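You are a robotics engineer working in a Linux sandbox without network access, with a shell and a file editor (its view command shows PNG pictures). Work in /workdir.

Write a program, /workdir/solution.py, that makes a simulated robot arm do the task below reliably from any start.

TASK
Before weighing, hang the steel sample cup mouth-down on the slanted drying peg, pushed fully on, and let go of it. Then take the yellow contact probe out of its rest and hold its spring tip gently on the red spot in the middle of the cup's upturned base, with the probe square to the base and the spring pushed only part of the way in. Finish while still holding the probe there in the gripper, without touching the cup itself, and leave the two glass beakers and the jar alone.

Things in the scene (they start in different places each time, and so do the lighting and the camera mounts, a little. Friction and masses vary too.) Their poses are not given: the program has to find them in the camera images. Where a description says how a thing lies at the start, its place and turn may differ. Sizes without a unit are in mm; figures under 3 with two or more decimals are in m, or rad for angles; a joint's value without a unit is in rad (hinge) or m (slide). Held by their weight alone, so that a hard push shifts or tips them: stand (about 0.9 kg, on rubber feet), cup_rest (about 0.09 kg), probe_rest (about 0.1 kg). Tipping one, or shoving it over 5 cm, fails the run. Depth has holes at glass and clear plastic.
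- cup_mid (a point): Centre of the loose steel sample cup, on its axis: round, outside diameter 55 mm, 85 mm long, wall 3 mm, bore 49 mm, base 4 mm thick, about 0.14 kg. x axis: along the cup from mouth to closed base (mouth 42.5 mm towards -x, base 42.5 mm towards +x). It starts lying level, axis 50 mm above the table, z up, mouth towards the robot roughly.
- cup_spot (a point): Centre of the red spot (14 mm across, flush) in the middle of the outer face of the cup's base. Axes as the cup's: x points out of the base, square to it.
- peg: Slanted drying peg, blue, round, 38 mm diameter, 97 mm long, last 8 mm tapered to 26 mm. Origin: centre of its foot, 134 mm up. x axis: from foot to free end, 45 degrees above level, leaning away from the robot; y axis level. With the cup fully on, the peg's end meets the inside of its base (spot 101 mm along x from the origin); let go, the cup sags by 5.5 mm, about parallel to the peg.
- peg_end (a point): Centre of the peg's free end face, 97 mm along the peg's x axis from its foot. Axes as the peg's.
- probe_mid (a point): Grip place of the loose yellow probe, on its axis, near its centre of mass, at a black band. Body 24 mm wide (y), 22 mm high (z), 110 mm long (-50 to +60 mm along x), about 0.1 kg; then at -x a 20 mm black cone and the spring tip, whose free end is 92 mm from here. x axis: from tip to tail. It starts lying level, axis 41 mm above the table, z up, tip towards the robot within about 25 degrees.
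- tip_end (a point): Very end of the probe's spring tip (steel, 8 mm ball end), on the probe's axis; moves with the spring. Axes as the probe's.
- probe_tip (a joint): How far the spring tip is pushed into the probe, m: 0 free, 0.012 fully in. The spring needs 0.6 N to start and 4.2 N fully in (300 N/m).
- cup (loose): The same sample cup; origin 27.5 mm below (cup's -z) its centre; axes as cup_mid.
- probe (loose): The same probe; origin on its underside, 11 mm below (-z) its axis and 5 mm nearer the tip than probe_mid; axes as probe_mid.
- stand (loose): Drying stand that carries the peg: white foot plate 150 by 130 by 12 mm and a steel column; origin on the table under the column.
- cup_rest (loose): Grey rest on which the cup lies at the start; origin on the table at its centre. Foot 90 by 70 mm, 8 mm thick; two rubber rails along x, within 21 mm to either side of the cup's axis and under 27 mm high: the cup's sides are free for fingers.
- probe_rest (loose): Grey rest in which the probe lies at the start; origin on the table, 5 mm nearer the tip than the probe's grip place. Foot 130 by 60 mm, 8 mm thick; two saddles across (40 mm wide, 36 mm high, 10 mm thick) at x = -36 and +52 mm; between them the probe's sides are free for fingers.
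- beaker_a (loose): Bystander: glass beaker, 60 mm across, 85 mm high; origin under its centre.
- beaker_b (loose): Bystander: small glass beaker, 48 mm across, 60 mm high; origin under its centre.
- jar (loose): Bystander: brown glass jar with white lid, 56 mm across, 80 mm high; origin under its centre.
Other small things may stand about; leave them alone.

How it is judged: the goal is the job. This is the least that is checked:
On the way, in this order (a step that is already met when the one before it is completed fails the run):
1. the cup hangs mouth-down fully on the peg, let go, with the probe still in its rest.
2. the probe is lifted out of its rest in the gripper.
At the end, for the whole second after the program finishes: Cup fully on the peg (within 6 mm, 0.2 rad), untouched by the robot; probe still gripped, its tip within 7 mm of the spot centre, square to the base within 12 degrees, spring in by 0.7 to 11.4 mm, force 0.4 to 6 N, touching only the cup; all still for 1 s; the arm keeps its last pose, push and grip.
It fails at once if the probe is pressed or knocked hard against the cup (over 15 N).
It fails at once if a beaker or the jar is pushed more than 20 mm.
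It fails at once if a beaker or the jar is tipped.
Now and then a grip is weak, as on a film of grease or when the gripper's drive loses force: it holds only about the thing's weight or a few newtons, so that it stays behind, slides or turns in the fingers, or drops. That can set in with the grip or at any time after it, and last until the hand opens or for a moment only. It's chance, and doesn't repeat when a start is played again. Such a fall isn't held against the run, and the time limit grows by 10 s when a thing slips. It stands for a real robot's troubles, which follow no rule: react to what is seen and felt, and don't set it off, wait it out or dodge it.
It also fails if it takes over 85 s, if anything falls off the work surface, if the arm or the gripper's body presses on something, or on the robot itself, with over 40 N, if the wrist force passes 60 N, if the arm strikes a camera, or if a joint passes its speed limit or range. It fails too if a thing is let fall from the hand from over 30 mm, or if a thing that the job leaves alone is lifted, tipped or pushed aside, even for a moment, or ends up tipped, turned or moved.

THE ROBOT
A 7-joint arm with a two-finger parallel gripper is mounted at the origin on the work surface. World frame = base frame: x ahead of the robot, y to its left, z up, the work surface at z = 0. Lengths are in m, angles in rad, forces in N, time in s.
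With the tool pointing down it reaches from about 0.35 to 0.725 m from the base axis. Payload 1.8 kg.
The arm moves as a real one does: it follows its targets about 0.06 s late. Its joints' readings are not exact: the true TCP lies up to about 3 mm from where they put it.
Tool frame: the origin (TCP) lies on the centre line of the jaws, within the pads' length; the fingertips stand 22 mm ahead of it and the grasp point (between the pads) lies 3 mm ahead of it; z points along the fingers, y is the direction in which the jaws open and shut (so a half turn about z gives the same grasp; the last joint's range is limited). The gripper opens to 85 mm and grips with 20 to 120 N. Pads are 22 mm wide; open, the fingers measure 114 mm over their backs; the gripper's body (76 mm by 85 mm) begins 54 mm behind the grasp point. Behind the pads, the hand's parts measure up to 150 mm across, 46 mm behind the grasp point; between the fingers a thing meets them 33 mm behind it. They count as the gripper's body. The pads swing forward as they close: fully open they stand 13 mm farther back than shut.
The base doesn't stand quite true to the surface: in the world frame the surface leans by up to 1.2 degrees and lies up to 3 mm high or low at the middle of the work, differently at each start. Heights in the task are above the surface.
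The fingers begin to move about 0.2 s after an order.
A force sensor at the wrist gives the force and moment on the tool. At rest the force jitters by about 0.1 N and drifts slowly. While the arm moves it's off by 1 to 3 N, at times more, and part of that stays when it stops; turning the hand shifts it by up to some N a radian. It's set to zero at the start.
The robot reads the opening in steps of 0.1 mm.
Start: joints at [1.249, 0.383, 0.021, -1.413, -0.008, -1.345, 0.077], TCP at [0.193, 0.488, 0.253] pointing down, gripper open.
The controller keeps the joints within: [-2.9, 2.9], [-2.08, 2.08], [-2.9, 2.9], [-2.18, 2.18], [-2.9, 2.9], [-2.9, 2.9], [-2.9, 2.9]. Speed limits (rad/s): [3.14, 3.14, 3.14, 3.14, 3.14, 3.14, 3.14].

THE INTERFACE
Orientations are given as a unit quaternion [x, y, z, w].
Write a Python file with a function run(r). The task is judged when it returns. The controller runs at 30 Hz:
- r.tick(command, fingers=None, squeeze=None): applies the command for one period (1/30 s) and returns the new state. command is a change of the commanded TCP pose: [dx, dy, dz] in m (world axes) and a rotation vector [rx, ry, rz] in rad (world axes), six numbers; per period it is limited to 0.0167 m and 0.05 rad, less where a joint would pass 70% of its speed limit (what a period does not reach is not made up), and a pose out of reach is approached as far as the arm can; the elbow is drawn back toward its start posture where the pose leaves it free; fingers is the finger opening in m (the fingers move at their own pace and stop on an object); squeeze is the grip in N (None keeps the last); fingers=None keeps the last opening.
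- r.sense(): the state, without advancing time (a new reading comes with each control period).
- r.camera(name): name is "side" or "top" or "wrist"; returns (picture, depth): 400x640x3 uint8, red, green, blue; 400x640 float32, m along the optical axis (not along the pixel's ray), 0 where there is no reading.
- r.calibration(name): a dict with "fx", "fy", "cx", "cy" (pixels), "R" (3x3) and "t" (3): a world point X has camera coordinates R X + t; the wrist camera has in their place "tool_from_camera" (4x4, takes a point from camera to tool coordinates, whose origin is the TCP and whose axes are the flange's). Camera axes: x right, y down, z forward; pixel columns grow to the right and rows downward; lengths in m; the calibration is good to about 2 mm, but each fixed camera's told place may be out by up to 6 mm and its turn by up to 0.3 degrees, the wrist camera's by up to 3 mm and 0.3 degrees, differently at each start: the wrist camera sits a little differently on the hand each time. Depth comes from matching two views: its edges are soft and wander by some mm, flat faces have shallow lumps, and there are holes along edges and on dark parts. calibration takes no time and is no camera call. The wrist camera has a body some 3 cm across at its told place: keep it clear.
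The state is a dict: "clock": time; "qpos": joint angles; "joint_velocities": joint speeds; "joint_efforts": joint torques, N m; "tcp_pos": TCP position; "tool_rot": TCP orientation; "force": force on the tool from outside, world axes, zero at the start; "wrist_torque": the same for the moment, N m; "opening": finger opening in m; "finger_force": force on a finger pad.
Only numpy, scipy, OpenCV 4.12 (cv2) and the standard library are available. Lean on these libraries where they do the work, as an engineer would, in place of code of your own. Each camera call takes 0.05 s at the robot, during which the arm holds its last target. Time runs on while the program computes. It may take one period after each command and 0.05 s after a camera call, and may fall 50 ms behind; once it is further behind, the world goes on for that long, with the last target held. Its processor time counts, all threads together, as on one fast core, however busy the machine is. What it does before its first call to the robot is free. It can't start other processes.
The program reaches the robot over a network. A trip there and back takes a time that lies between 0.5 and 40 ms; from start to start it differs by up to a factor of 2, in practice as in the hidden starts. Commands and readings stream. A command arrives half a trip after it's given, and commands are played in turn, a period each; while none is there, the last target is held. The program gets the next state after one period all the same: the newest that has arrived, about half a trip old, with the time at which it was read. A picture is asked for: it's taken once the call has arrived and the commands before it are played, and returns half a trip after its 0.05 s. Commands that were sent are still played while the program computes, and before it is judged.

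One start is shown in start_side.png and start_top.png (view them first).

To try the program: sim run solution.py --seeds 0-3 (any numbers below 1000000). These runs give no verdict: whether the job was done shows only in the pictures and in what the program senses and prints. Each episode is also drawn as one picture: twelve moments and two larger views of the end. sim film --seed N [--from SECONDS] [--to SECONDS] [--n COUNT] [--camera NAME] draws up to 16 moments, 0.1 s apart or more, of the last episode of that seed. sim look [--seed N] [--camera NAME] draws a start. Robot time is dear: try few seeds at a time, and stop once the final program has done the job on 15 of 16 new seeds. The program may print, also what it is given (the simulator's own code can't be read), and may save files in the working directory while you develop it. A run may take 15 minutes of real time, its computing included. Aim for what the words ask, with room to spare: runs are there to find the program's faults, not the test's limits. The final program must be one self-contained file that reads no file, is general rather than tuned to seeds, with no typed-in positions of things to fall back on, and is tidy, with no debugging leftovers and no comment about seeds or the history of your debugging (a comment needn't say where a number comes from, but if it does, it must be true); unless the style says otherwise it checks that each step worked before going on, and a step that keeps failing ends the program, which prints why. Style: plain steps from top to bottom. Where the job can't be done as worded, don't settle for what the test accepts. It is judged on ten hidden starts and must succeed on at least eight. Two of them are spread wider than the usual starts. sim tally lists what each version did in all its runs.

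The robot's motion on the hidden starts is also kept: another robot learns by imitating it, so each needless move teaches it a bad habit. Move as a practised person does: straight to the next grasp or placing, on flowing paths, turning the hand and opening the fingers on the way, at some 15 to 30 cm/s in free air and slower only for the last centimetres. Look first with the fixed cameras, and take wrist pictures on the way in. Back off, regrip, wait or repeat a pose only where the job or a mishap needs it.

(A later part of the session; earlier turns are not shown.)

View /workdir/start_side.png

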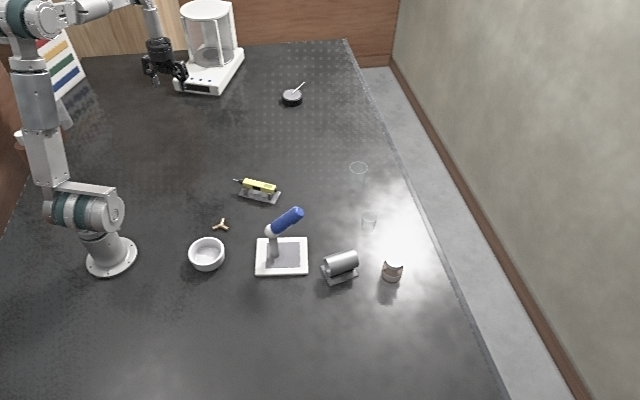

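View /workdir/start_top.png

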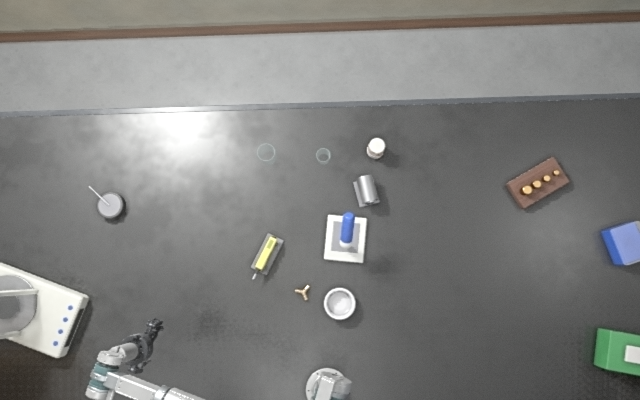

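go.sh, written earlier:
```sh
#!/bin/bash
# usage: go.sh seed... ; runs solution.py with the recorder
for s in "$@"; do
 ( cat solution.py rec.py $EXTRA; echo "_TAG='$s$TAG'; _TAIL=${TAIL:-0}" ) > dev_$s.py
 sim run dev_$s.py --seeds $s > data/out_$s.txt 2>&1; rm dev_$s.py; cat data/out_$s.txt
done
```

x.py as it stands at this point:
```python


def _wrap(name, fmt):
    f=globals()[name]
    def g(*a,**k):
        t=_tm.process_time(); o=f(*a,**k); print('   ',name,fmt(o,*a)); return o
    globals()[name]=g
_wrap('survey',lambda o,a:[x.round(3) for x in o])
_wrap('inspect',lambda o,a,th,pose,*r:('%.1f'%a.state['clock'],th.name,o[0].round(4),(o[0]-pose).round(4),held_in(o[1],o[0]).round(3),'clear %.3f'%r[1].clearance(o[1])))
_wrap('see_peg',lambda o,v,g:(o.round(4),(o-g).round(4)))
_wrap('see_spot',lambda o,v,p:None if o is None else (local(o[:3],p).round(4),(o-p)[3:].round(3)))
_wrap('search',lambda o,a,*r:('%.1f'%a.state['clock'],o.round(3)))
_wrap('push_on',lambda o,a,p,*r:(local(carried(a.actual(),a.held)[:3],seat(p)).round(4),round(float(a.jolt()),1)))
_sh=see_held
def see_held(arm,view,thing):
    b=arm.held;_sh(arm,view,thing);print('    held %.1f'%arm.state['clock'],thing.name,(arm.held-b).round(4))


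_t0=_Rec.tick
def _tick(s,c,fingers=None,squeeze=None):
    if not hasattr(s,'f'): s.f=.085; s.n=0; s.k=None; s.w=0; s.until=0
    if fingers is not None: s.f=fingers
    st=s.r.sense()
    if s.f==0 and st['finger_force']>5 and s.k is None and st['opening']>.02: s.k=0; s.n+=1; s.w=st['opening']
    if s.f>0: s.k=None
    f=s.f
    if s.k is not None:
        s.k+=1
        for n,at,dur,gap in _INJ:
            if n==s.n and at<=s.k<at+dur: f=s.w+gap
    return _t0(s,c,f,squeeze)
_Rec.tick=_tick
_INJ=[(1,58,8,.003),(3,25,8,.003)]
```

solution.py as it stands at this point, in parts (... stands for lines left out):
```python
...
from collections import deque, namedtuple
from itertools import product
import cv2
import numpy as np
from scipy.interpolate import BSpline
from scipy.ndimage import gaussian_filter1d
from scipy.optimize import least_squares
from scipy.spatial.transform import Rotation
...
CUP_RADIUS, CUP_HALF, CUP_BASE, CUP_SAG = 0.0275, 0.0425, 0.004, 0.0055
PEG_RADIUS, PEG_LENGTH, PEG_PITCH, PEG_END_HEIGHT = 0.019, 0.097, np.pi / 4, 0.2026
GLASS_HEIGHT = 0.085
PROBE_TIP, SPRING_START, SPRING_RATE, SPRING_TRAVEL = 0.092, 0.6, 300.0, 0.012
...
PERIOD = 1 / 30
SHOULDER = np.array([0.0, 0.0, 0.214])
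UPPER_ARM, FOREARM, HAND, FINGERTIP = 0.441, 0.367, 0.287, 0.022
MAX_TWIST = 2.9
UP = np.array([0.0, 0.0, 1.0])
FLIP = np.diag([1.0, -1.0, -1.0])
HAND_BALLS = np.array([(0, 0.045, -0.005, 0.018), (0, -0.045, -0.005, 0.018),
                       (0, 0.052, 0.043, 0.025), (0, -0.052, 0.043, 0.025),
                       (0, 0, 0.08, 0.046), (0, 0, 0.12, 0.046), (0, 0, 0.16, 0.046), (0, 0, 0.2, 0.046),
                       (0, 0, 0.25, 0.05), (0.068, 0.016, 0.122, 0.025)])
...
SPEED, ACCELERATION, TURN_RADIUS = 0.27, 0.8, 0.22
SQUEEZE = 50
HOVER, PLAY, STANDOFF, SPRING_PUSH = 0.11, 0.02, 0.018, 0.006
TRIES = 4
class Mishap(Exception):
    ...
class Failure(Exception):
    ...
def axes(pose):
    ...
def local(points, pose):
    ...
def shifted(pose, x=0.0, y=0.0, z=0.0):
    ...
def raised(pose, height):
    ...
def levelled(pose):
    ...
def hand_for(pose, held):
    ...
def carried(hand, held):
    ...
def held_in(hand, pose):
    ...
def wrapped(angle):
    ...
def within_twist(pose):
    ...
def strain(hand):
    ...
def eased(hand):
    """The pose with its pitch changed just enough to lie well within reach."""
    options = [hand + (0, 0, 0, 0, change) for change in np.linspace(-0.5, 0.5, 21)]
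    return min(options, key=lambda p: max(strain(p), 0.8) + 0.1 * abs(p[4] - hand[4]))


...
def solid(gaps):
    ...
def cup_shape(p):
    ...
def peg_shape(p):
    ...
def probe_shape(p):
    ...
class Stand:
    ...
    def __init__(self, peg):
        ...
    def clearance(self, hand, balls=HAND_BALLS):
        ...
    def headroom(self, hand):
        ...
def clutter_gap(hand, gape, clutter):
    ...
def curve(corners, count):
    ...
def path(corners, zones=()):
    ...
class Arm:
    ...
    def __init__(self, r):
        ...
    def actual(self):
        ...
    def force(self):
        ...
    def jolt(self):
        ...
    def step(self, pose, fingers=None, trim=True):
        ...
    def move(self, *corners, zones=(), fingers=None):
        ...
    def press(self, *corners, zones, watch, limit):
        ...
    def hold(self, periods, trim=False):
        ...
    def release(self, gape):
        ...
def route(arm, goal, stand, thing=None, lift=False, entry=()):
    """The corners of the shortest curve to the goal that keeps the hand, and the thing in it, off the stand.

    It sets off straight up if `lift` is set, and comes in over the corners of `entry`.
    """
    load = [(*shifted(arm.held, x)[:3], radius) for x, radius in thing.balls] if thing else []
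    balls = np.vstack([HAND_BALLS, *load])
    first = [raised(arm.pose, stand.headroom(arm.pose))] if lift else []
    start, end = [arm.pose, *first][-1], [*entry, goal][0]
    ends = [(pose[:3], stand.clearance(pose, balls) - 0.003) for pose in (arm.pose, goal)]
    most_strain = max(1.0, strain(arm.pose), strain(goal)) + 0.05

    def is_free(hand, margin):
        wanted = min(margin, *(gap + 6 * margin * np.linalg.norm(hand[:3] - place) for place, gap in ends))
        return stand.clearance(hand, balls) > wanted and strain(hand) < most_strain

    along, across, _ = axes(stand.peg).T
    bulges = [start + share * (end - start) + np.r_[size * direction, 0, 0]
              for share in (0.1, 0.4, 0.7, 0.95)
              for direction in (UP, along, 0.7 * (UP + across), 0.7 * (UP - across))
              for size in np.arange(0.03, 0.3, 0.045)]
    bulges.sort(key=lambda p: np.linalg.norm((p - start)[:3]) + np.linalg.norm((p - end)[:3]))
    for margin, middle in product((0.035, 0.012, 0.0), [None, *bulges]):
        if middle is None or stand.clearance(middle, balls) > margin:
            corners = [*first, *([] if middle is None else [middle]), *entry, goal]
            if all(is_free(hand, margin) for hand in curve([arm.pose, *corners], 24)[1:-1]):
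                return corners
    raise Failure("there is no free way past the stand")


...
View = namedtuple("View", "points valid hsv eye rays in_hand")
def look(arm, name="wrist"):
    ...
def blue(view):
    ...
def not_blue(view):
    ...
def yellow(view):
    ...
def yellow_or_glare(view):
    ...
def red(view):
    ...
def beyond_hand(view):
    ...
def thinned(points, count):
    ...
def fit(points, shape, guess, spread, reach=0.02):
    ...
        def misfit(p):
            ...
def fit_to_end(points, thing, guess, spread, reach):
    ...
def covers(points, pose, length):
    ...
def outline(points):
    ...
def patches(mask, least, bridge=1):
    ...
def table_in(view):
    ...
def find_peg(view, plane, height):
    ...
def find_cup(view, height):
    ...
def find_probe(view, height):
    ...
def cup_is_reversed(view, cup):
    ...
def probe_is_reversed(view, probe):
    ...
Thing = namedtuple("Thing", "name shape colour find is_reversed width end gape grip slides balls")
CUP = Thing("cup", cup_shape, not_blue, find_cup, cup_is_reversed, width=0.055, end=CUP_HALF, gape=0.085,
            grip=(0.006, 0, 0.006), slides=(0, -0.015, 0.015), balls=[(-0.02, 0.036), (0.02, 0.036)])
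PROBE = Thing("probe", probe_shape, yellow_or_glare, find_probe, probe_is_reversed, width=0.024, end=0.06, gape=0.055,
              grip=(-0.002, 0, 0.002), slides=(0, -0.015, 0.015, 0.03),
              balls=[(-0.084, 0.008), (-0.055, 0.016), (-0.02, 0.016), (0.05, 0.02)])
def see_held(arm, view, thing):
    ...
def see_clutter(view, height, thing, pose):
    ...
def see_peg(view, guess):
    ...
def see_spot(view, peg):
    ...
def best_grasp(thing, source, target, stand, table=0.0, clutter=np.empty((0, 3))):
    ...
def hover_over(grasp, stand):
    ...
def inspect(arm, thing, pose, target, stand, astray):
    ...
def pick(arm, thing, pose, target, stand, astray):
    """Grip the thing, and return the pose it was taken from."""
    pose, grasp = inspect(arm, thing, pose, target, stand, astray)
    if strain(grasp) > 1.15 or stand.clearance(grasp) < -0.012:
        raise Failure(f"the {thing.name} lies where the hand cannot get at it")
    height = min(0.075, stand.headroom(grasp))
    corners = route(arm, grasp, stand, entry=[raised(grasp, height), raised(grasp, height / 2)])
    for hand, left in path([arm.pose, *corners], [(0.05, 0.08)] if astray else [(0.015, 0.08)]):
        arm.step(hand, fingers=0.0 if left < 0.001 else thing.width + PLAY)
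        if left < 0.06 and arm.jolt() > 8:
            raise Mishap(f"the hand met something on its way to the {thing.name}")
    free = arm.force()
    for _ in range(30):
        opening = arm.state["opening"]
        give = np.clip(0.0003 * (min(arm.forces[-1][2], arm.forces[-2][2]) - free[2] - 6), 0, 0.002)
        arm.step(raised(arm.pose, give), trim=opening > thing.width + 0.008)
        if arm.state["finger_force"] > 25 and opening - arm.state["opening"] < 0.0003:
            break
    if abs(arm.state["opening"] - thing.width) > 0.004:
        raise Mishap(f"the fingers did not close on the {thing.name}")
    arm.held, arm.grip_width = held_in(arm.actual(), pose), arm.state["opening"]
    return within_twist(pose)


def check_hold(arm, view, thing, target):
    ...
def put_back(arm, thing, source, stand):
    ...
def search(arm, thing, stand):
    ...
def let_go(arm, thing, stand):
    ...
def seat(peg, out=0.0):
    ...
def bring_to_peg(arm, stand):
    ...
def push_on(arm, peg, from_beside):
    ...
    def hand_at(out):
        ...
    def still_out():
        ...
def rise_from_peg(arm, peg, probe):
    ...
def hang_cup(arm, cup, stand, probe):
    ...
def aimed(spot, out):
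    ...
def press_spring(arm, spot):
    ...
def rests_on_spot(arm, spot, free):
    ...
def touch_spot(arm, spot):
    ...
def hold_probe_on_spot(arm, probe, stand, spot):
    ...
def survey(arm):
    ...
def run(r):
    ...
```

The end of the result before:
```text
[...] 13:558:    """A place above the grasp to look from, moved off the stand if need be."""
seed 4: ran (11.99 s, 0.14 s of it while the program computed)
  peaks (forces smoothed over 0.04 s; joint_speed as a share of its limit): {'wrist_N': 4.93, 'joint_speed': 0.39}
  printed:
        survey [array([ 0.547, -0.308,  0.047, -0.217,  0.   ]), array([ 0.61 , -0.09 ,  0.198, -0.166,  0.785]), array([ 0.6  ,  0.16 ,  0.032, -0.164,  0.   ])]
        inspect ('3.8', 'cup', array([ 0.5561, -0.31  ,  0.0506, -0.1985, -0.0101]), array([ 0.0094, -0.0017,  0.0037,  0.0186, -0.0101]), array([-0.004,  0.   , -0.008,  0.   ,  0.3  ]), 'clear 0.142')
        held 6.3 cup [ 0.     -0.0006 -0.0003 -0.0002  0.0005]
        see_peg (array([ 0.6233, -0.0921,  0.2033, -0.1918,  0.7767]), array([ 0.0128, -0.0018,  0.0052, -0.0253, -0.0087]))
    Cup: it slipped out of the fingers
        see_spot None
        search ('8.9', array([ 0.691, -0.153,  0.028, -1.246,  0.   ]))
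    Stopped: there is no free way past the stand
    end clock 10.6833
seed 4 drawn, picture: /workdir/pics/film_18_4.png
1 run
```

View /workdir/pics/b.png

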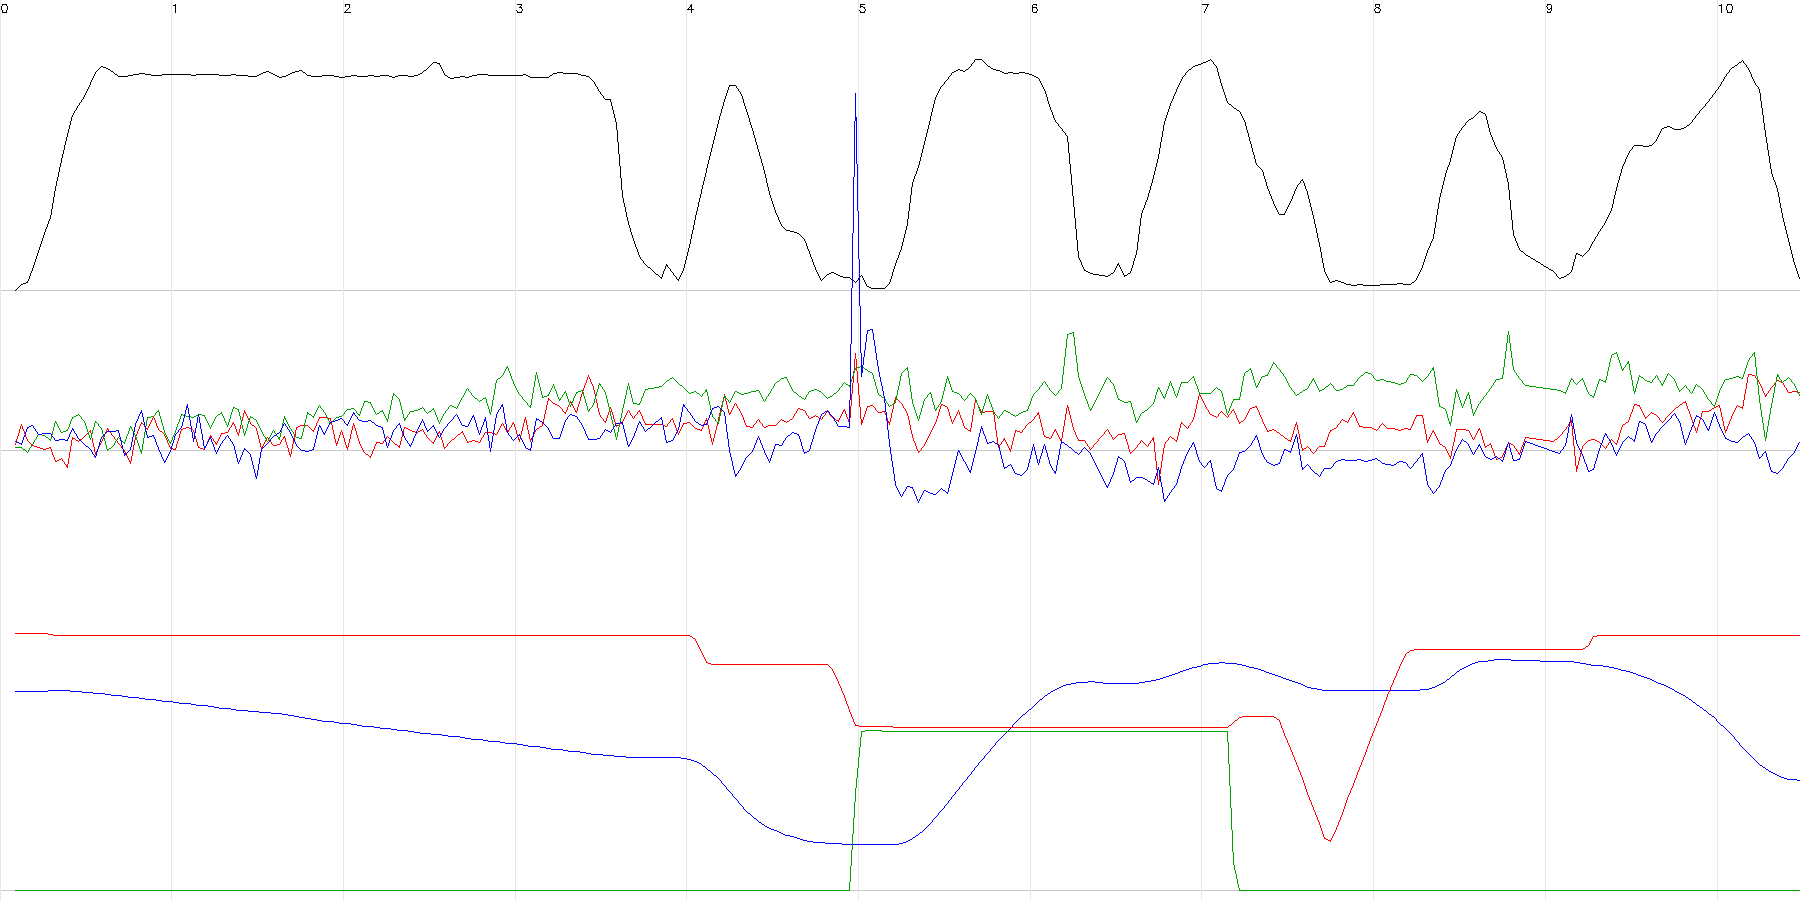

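```bash
cd /workdir; cat > fake2.py <<'E'
import numpy as np,time,collections
from solution import *
np.set_printoptions(precision=3,suppress=True,linewidth=160)
rng=np.random.default_rng(1)
class A:
    def __init__(s):s.held=None;s.L=[]
    def move(s,*c,zones=(),fingers=None):
        P=np.array([p for p,_ in path([s.pose,*c],zones)]);s.pose=P[-1];s.L.append(P)
res=collections.Counter();TM=[];G=[]
for k in range(400):
    peg=np.array([rng.uniform(.5,.7),rng.uniform(-.1,.1),.2026,rng.uniform(-.3,.3),PEG_PITCH]);S=Stand(peg)
    th=(CUP,PROBE)[k%2];spot=shifted(peg,.004,0,-.0055)
    if th is PROBE:S.radius=.033
    tgt=seat(peg) if th is CUP else aimed(spot,0)
    while 1:
        x,y=rng.uniform(-.12,.16),rng.uniform(-.2,.2)
        if abs(y)>.08 or x>.055:break
    p=shifted(levelled(peg),x,y);p[2]=th.width/2;p[3]=rng.uniform(-1.57,1.57)
    if np.hypot(*p[:2])>.76:continue
    a=A();a.pose=raised(np.r_[seat(peg)[:3],peg[3],.5],.105)
    t=time.time()
    try:
        st='hover1';a.move(*route(a,hover_over(shifted(best_grasp(th,p,tgt,S),x=.03),S),S))
        if rng.random()<.5:
            p[3]+=np.pi;st='hover2';a.move(*route(a,hover_over(best_grasp(th,p,tgt,S),S),S))
        g=best_grasp(th,p,tgt,S)
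        if strain(g)>1.15 or S.clearance(g)<-.008:res['nograsp']+=1;continue
        st='down';h=min(.075,S.headroom(g));a.move(*route(a,g,S,entry=[raised(g,h),raised(g,h/2)]));a.held=held_in(g,p)
        st='up'
        if th is CUP:
            ahead,aside,_=local(a.pose[:3],levelled(peg));o=shifted(levelled(peg),np.clip(ahead,-.04,-.015),np.copysign(.125,aside),.06);o[4]=PEG_PITCH/3-a.held[4]
            a.move(*route(a,eased(o),S,CUP,lift=True))
        else:a.move(*route(a,hand_for(aimed(spot,STANDOFF),a.held),S,PROBE,lift=True,entry=[hand_for(aimed(spot,STANDOFF+.05),a.held)]))
        res['ok']+=1;G.append([min(S.clearance(q) for P in a.L for q in P),max(strain(q) for P in a.L for q in P),min(P[:,2].min() for P in a.L[:-2])])
    except Failure:
        res[st]+=1;print(st,th.name,round(x,2),round(y,2),a.pose,'c %.3f s %.2f'%(S.clearance(a.pose),strain(a.pose)))
    TM.append(time.time()-t)
print(res,np.percentile(TM,[50,95,100]));print(np.percentile(G,[0,5,50,95,100],axis=0))
E
export OMP_NUM_THREADS=1; sed -i 's/stand.clearance(grasp) < -0.012/stand.clearance(grasp) < -0.008/' solution.py; python3 fake2.py | tail -50
```

```text
hover2 probe 0.06 0.12 [0.749 0.094 0.135 1.456 0.2  ] c 0.068 s 0.79
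hover2 probe 0.04 0.17 [ 0.701  0.102  0.13  -1.564 -0.25 ] c 0.039 s 0.32
hover2 cup 0.13 0.16 [ 0.729  0.215  0.136 -1.263 -0.1  ] c 0.100 s 0.99
hover2 probe 0.16 0.18 [ 0.702  0.222  0.13  -1.307 -0.25 ] c 0.123 s 0.69
up probe -0.02 -0.08 [ 0.669 -0.126  0.025  2.72  -0.   ] c 0.010 s 0.00
hover2 probe 0.12 -0.02 [ 0.769 -0.018  0.135  0.317  0.1  ] c 0.069 s 0.78
down probe 0.07 0.03 [ 0.676  0.045  0.136 -2.395 -0.1  ] c 0.038 s 0.00
hover2 cup 0.13 -0.14 [ 0.677 -0.154  0.135 -1.512 -0.3  ] c 0.163 s 0.54
hover2 probe 0.15 -0.04 [0.772 0.033 0.135 1.016 0.2  ] c 0.072 s 0.77
hover1 probe 0.04 -0.16 [ 0.632 -0.067  0.28   0.194  0.5  ] c 0.040 s 0.00
hover2 cup 0.11 0.15 [ 0.708  0.062  0.135 -1.297 -0.3  ] c 0.075 s 0.63
hover2 probe 0.1 -0.03 [ 0.769  0.004  0.135 -0.656  0.15 ] c 0.048 s 0.71
down probe 0.0 -0.08 [ 0.724 -0.139  0.133  0.715  0.   ] c 0.037 s 0.73
hover2 cup 0.14 -0.03 [ 0.701 -0.123  0.135  1.233 -0.3  ] c 0.050 s 0.62
hover2 probe 0.15 0.09 [0.771 0.08  0.137 0.171 0.15 ] c 0.118 s 0.68
hover2 cup 0.11 -0.01 [0.743 0.03  0.139 1.015 0.05 ] c 0.040 s 0.73
up probe -0.03 -0.08 [ 0.481 -0.025  0.028 -1.657 -0.25 ] c 0.030 s 0.00
hover2 cup 0.12 -0.01 [ 0.739 -0.091  0.139 -1.341  0.05 ] c 0.064 s 0.77
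hover2 cup 0.08 0.05 [ 0.689 -0.073  0.135 -1.51  -0.3  ] c 0.030 s 0.42
hover2 cup 0.15 -0.14 [ 0.666 -0.178  0.133 -1.554 -0.35 ] c 0.177 s 0.52
hover2 cup 0.03 0.15 [ 0.668  0.207  0.135 -0.768 -0.3  ] c 0.042 s 0.77
up probe -0.07 -0.2 [ 0.664 -0.267  0.028  2.307 -0.25 ] c 0.073 s 0.00
hover2 probe 0.15 -0.15 [ 0.754 -0.205  0.135  0.008  0.15 ] c 0.130 s 0.76
hover2 cup 0.07 -0.11 [ 0.64  -0.253  0.135 -1.411 -0.3  ] c 0.122 s 0.68
down cup -0.11 0.11 [ 0.432  0.093  0.144 -1.938 -0.4  ] c 0.039 s 0.32
Counter({'ok': 323, 'hover2': 18, 'up': 3, 'nograsp': 3, 'down': 3, 'hover1': 1}) [0.077 0.273 0.693]
[[-0.006  0.     0.125]
 [ 0.009  0.     0.13 ]
 [ 0.035  0.692  0.133]
 [ 0.04   1.008  0.141]
 [ 0.047  1.057  0.145]]
```

```bash
cd /workdir; python3 - <<'E'
exec(open('ed.py').read())
rep('''    options = [hand + (0, 0, 0, 0, change) for change in np.linspace(-0.5, 0.5, 21)]
''','''    if strain(hand) <= 0.8:
        return hand
    options = [hand + (0, 0, 0, 0, change) for change in np.linspace(-0.5, 0.5, 21)]
''')
between("    most_strain = max","    along, across",'''    end_strain = max(1.0, strain(arm.pose), strain(goal))

    def is_free(hand, margin, slack):
        wanted = min(margin, *(gap + 6 * margin * np.linalg.norm(hand[:3] - place) for place, gap in ends))
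        return strain(hand) < end_strain + slack and stand.clearance(hand, balls) > wanted

''')
between("    for margin, middle in product","    raise Failure(\"there is no free",'''    for (margin, slack), middle in product(((0.035, 0.05), (0.012, 0.1), (-0.006, 0.4)), [None, *bulges]):
        if middle is None or stand.clearance(middle, balls) > margin:
            corners = [*first, *([] if middle is None else [eased(middle)]), *entry, goal]
            if all(is_free(hand, margin, slack) for hand in curve([arm.pose, *corners], 24)[1:-1]):
                return corners
''')
save()
E
export OMP_NUM_THREADS=1; python3 fake2.py | tail -50; python3 fake.py
inj(){ (cat trace.py inj.py; echo "_INJ=$2") > x.py; TAG=i EXTRA=x.py ./go.sh $1; }
inj 4 "[(1,58,8,.003),(3,25,8,.003)]"; python3 show.py 4i
```

View /workdir/pics/b.png

View /workdir/pics/a.png

```text
hover2 probe 0.04 -0.16 [ 0.742 -0.206  0.126  1.47  -0.75 ] c 0.032 s 0.80
down probe 0.0 -0.08 [ 0.724 -0.139  0.133  0.715  0.   ] c 0.037 s 0.73
up probe -0.03 -0.08 [ 0.481 -0.025  0.028 -1.657 -0.25 ] c 0.030 s 0.00
down cup -0.11 0.11 [ 0.432  0.093  0.144 -1.938 -0.4  ] c 0.039 s 0.32
Counter({'ok': 345, 'nograsp': 3, 'down': 2, 'hover2': 1, 'up': 1}) [0.075 0.364 0.836]
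[[-0.006  0.     0.125]
 [ 0.007  0.     0.13 ]
 [ 0.035  0.694  0.134]
 [ 0.04   1.013  0.141]
 [ 0.047  1.321  0.145]]
strain [0.75 1.02 0.92 1.11 1.11 0.22 0.   0.  ] [ 0.49  0.    0.2  -0.11  0.79] [0.6  0.35 0.05 0.37 0.  ] [ 0.44 -0.35  0.04 -0.11  0.  ] 0.25 0.25
[[0.005 0.005 0.004 0.007 0.011 0.006]
 [0.006 0.081 0.005 0.007 0.014 0.018]
 [0.008 0.136 0.006 0.009 0.016 0.026]]
[[0.13 0.09 0.27 0.38 0.33 0.05 0.   0.2 ]
 [0.75 0.78 0.74 0.75 0.65 0.57 0.57 0.68]
 [0.8  1.02 0.92 1.11 1.11 0.67 0.67 0.81]]
[[0.25 0.17 0.26 0.29 0.28 0.29 0.15 0.3 ]
 [0.28 0.17 0.26 0.29 0.28 0.29 0.15 0.31]
 [0.32 0.17 0.26 0.29 0.28 0.29 0.15 0.32]] 0.007502360608218031
seed 4: ran (34.93 s, 0.29 s of it while the program computed)
  peaks (forces smoothed over 0.04 s; joint_speed as a share of its limit): {'wrist_N': 5.41, 'joint_speed': 0.43}
  printed:
        survey [array([ 0.547, -0.308,  0.047, -0.217,  0.   ]), array([ 0.61 , -0.09 ,  0.198, -0.166,  0.785]), array([ 0.6  ,  0.16 ,  0.032, -0.164,  0.   ])]
        inspect ('3.8', 'cup', array([ 0.5561, -0.31  ,  0.0506, -0.1985, -0.0101]), array([ 0.0094, -0.0017,  0.0037,  0.0186, -0.0101]), array([-0.004,  0.   , -0.008,  0.   ,  0.3  ]), 'clear 0.142')
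        held 6.3 cup [ 0.     -0.0006 -0.0003 -0.0002  0.0005]
        see_peg (array([ 0.6233, -0.0921,  0.2033, -0.1918,  0.7767]), array([ 0.0128, -0.0018,  0.0052, -0.0253, -0.0087]))
    Cup: it slipped out of the fingers
        see_spot None
        search ('8.9', array([ 0.691, -0.153,  0.028, -1.246,  0.   ]))
        inspect ('13.5', 'cup', array([ 0.6962, -0.1547,  0.0271,  1.8929,  0.0037]), array([ 0.0049, -0.0015, -0.0011,  3.1388,  0.0037]), array([ 0.01 ,  0.   , -0.003,  0.   ,  0.3  ]), 'clear 0.002')
        held 18.3 cup [ 0.0011 -0.0006  0.0003 -0.0001 -0.0102]
        see_peg (array([ 0.6234, -0.0926,  0.2036, -0.1958,  0.7795]), array([ 0.0002, -0.0006,  0.0003, -0.004 ,  0.0028]))
        push_on (array([ 0.0015, -0.0015,  0.0003]), 3.4)
        see_spot (array([ 0.0054,  0.0019, -0.0054]), array([-0.001, -0.004]))
        inspect ('23.8', 'probe', array([ 0.6014,  0.1612,  0.0411, -0.2023, -0.0093]), array([ 0.0018,  0.0015,  0.0086, -0.0381, -0.0093]), array([ 0.002,  0.   , -0.001,  0.   ,  0.25 ]), 'clear 0.139')
    Probe: it slipped out of the fingers
        search ('26.9', array([ 0.686,  0.034,  0.011, -0.044,  0.   ]))
        inspect ('28.4', 'probe', array([ 0.6693,  0.0358,  0.0103, -0.0653, -0.0101]), array([-0.0169,  0.0014, -0.0007, -0.0209, -0.0101]), array([ 0.005,  0.   , -0.016,  0.   ,  0.15 ]), 'clear 0.067')
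        held 32.0 probe [ 0.0002 -0.0009  0.0004 -0.      0.0014]
        held 33.5 probe [ 0.     -0.0001  0.     -0.0002  0.0015]
    Done: the tip is 0.6 mm off the spot's centre, the spring 5.8 mm in by sight, at 2.1 N.
    end clock 33.5667
seed 4 drawn, picture: /workdir/pics/film_19_4.png
1 run
```

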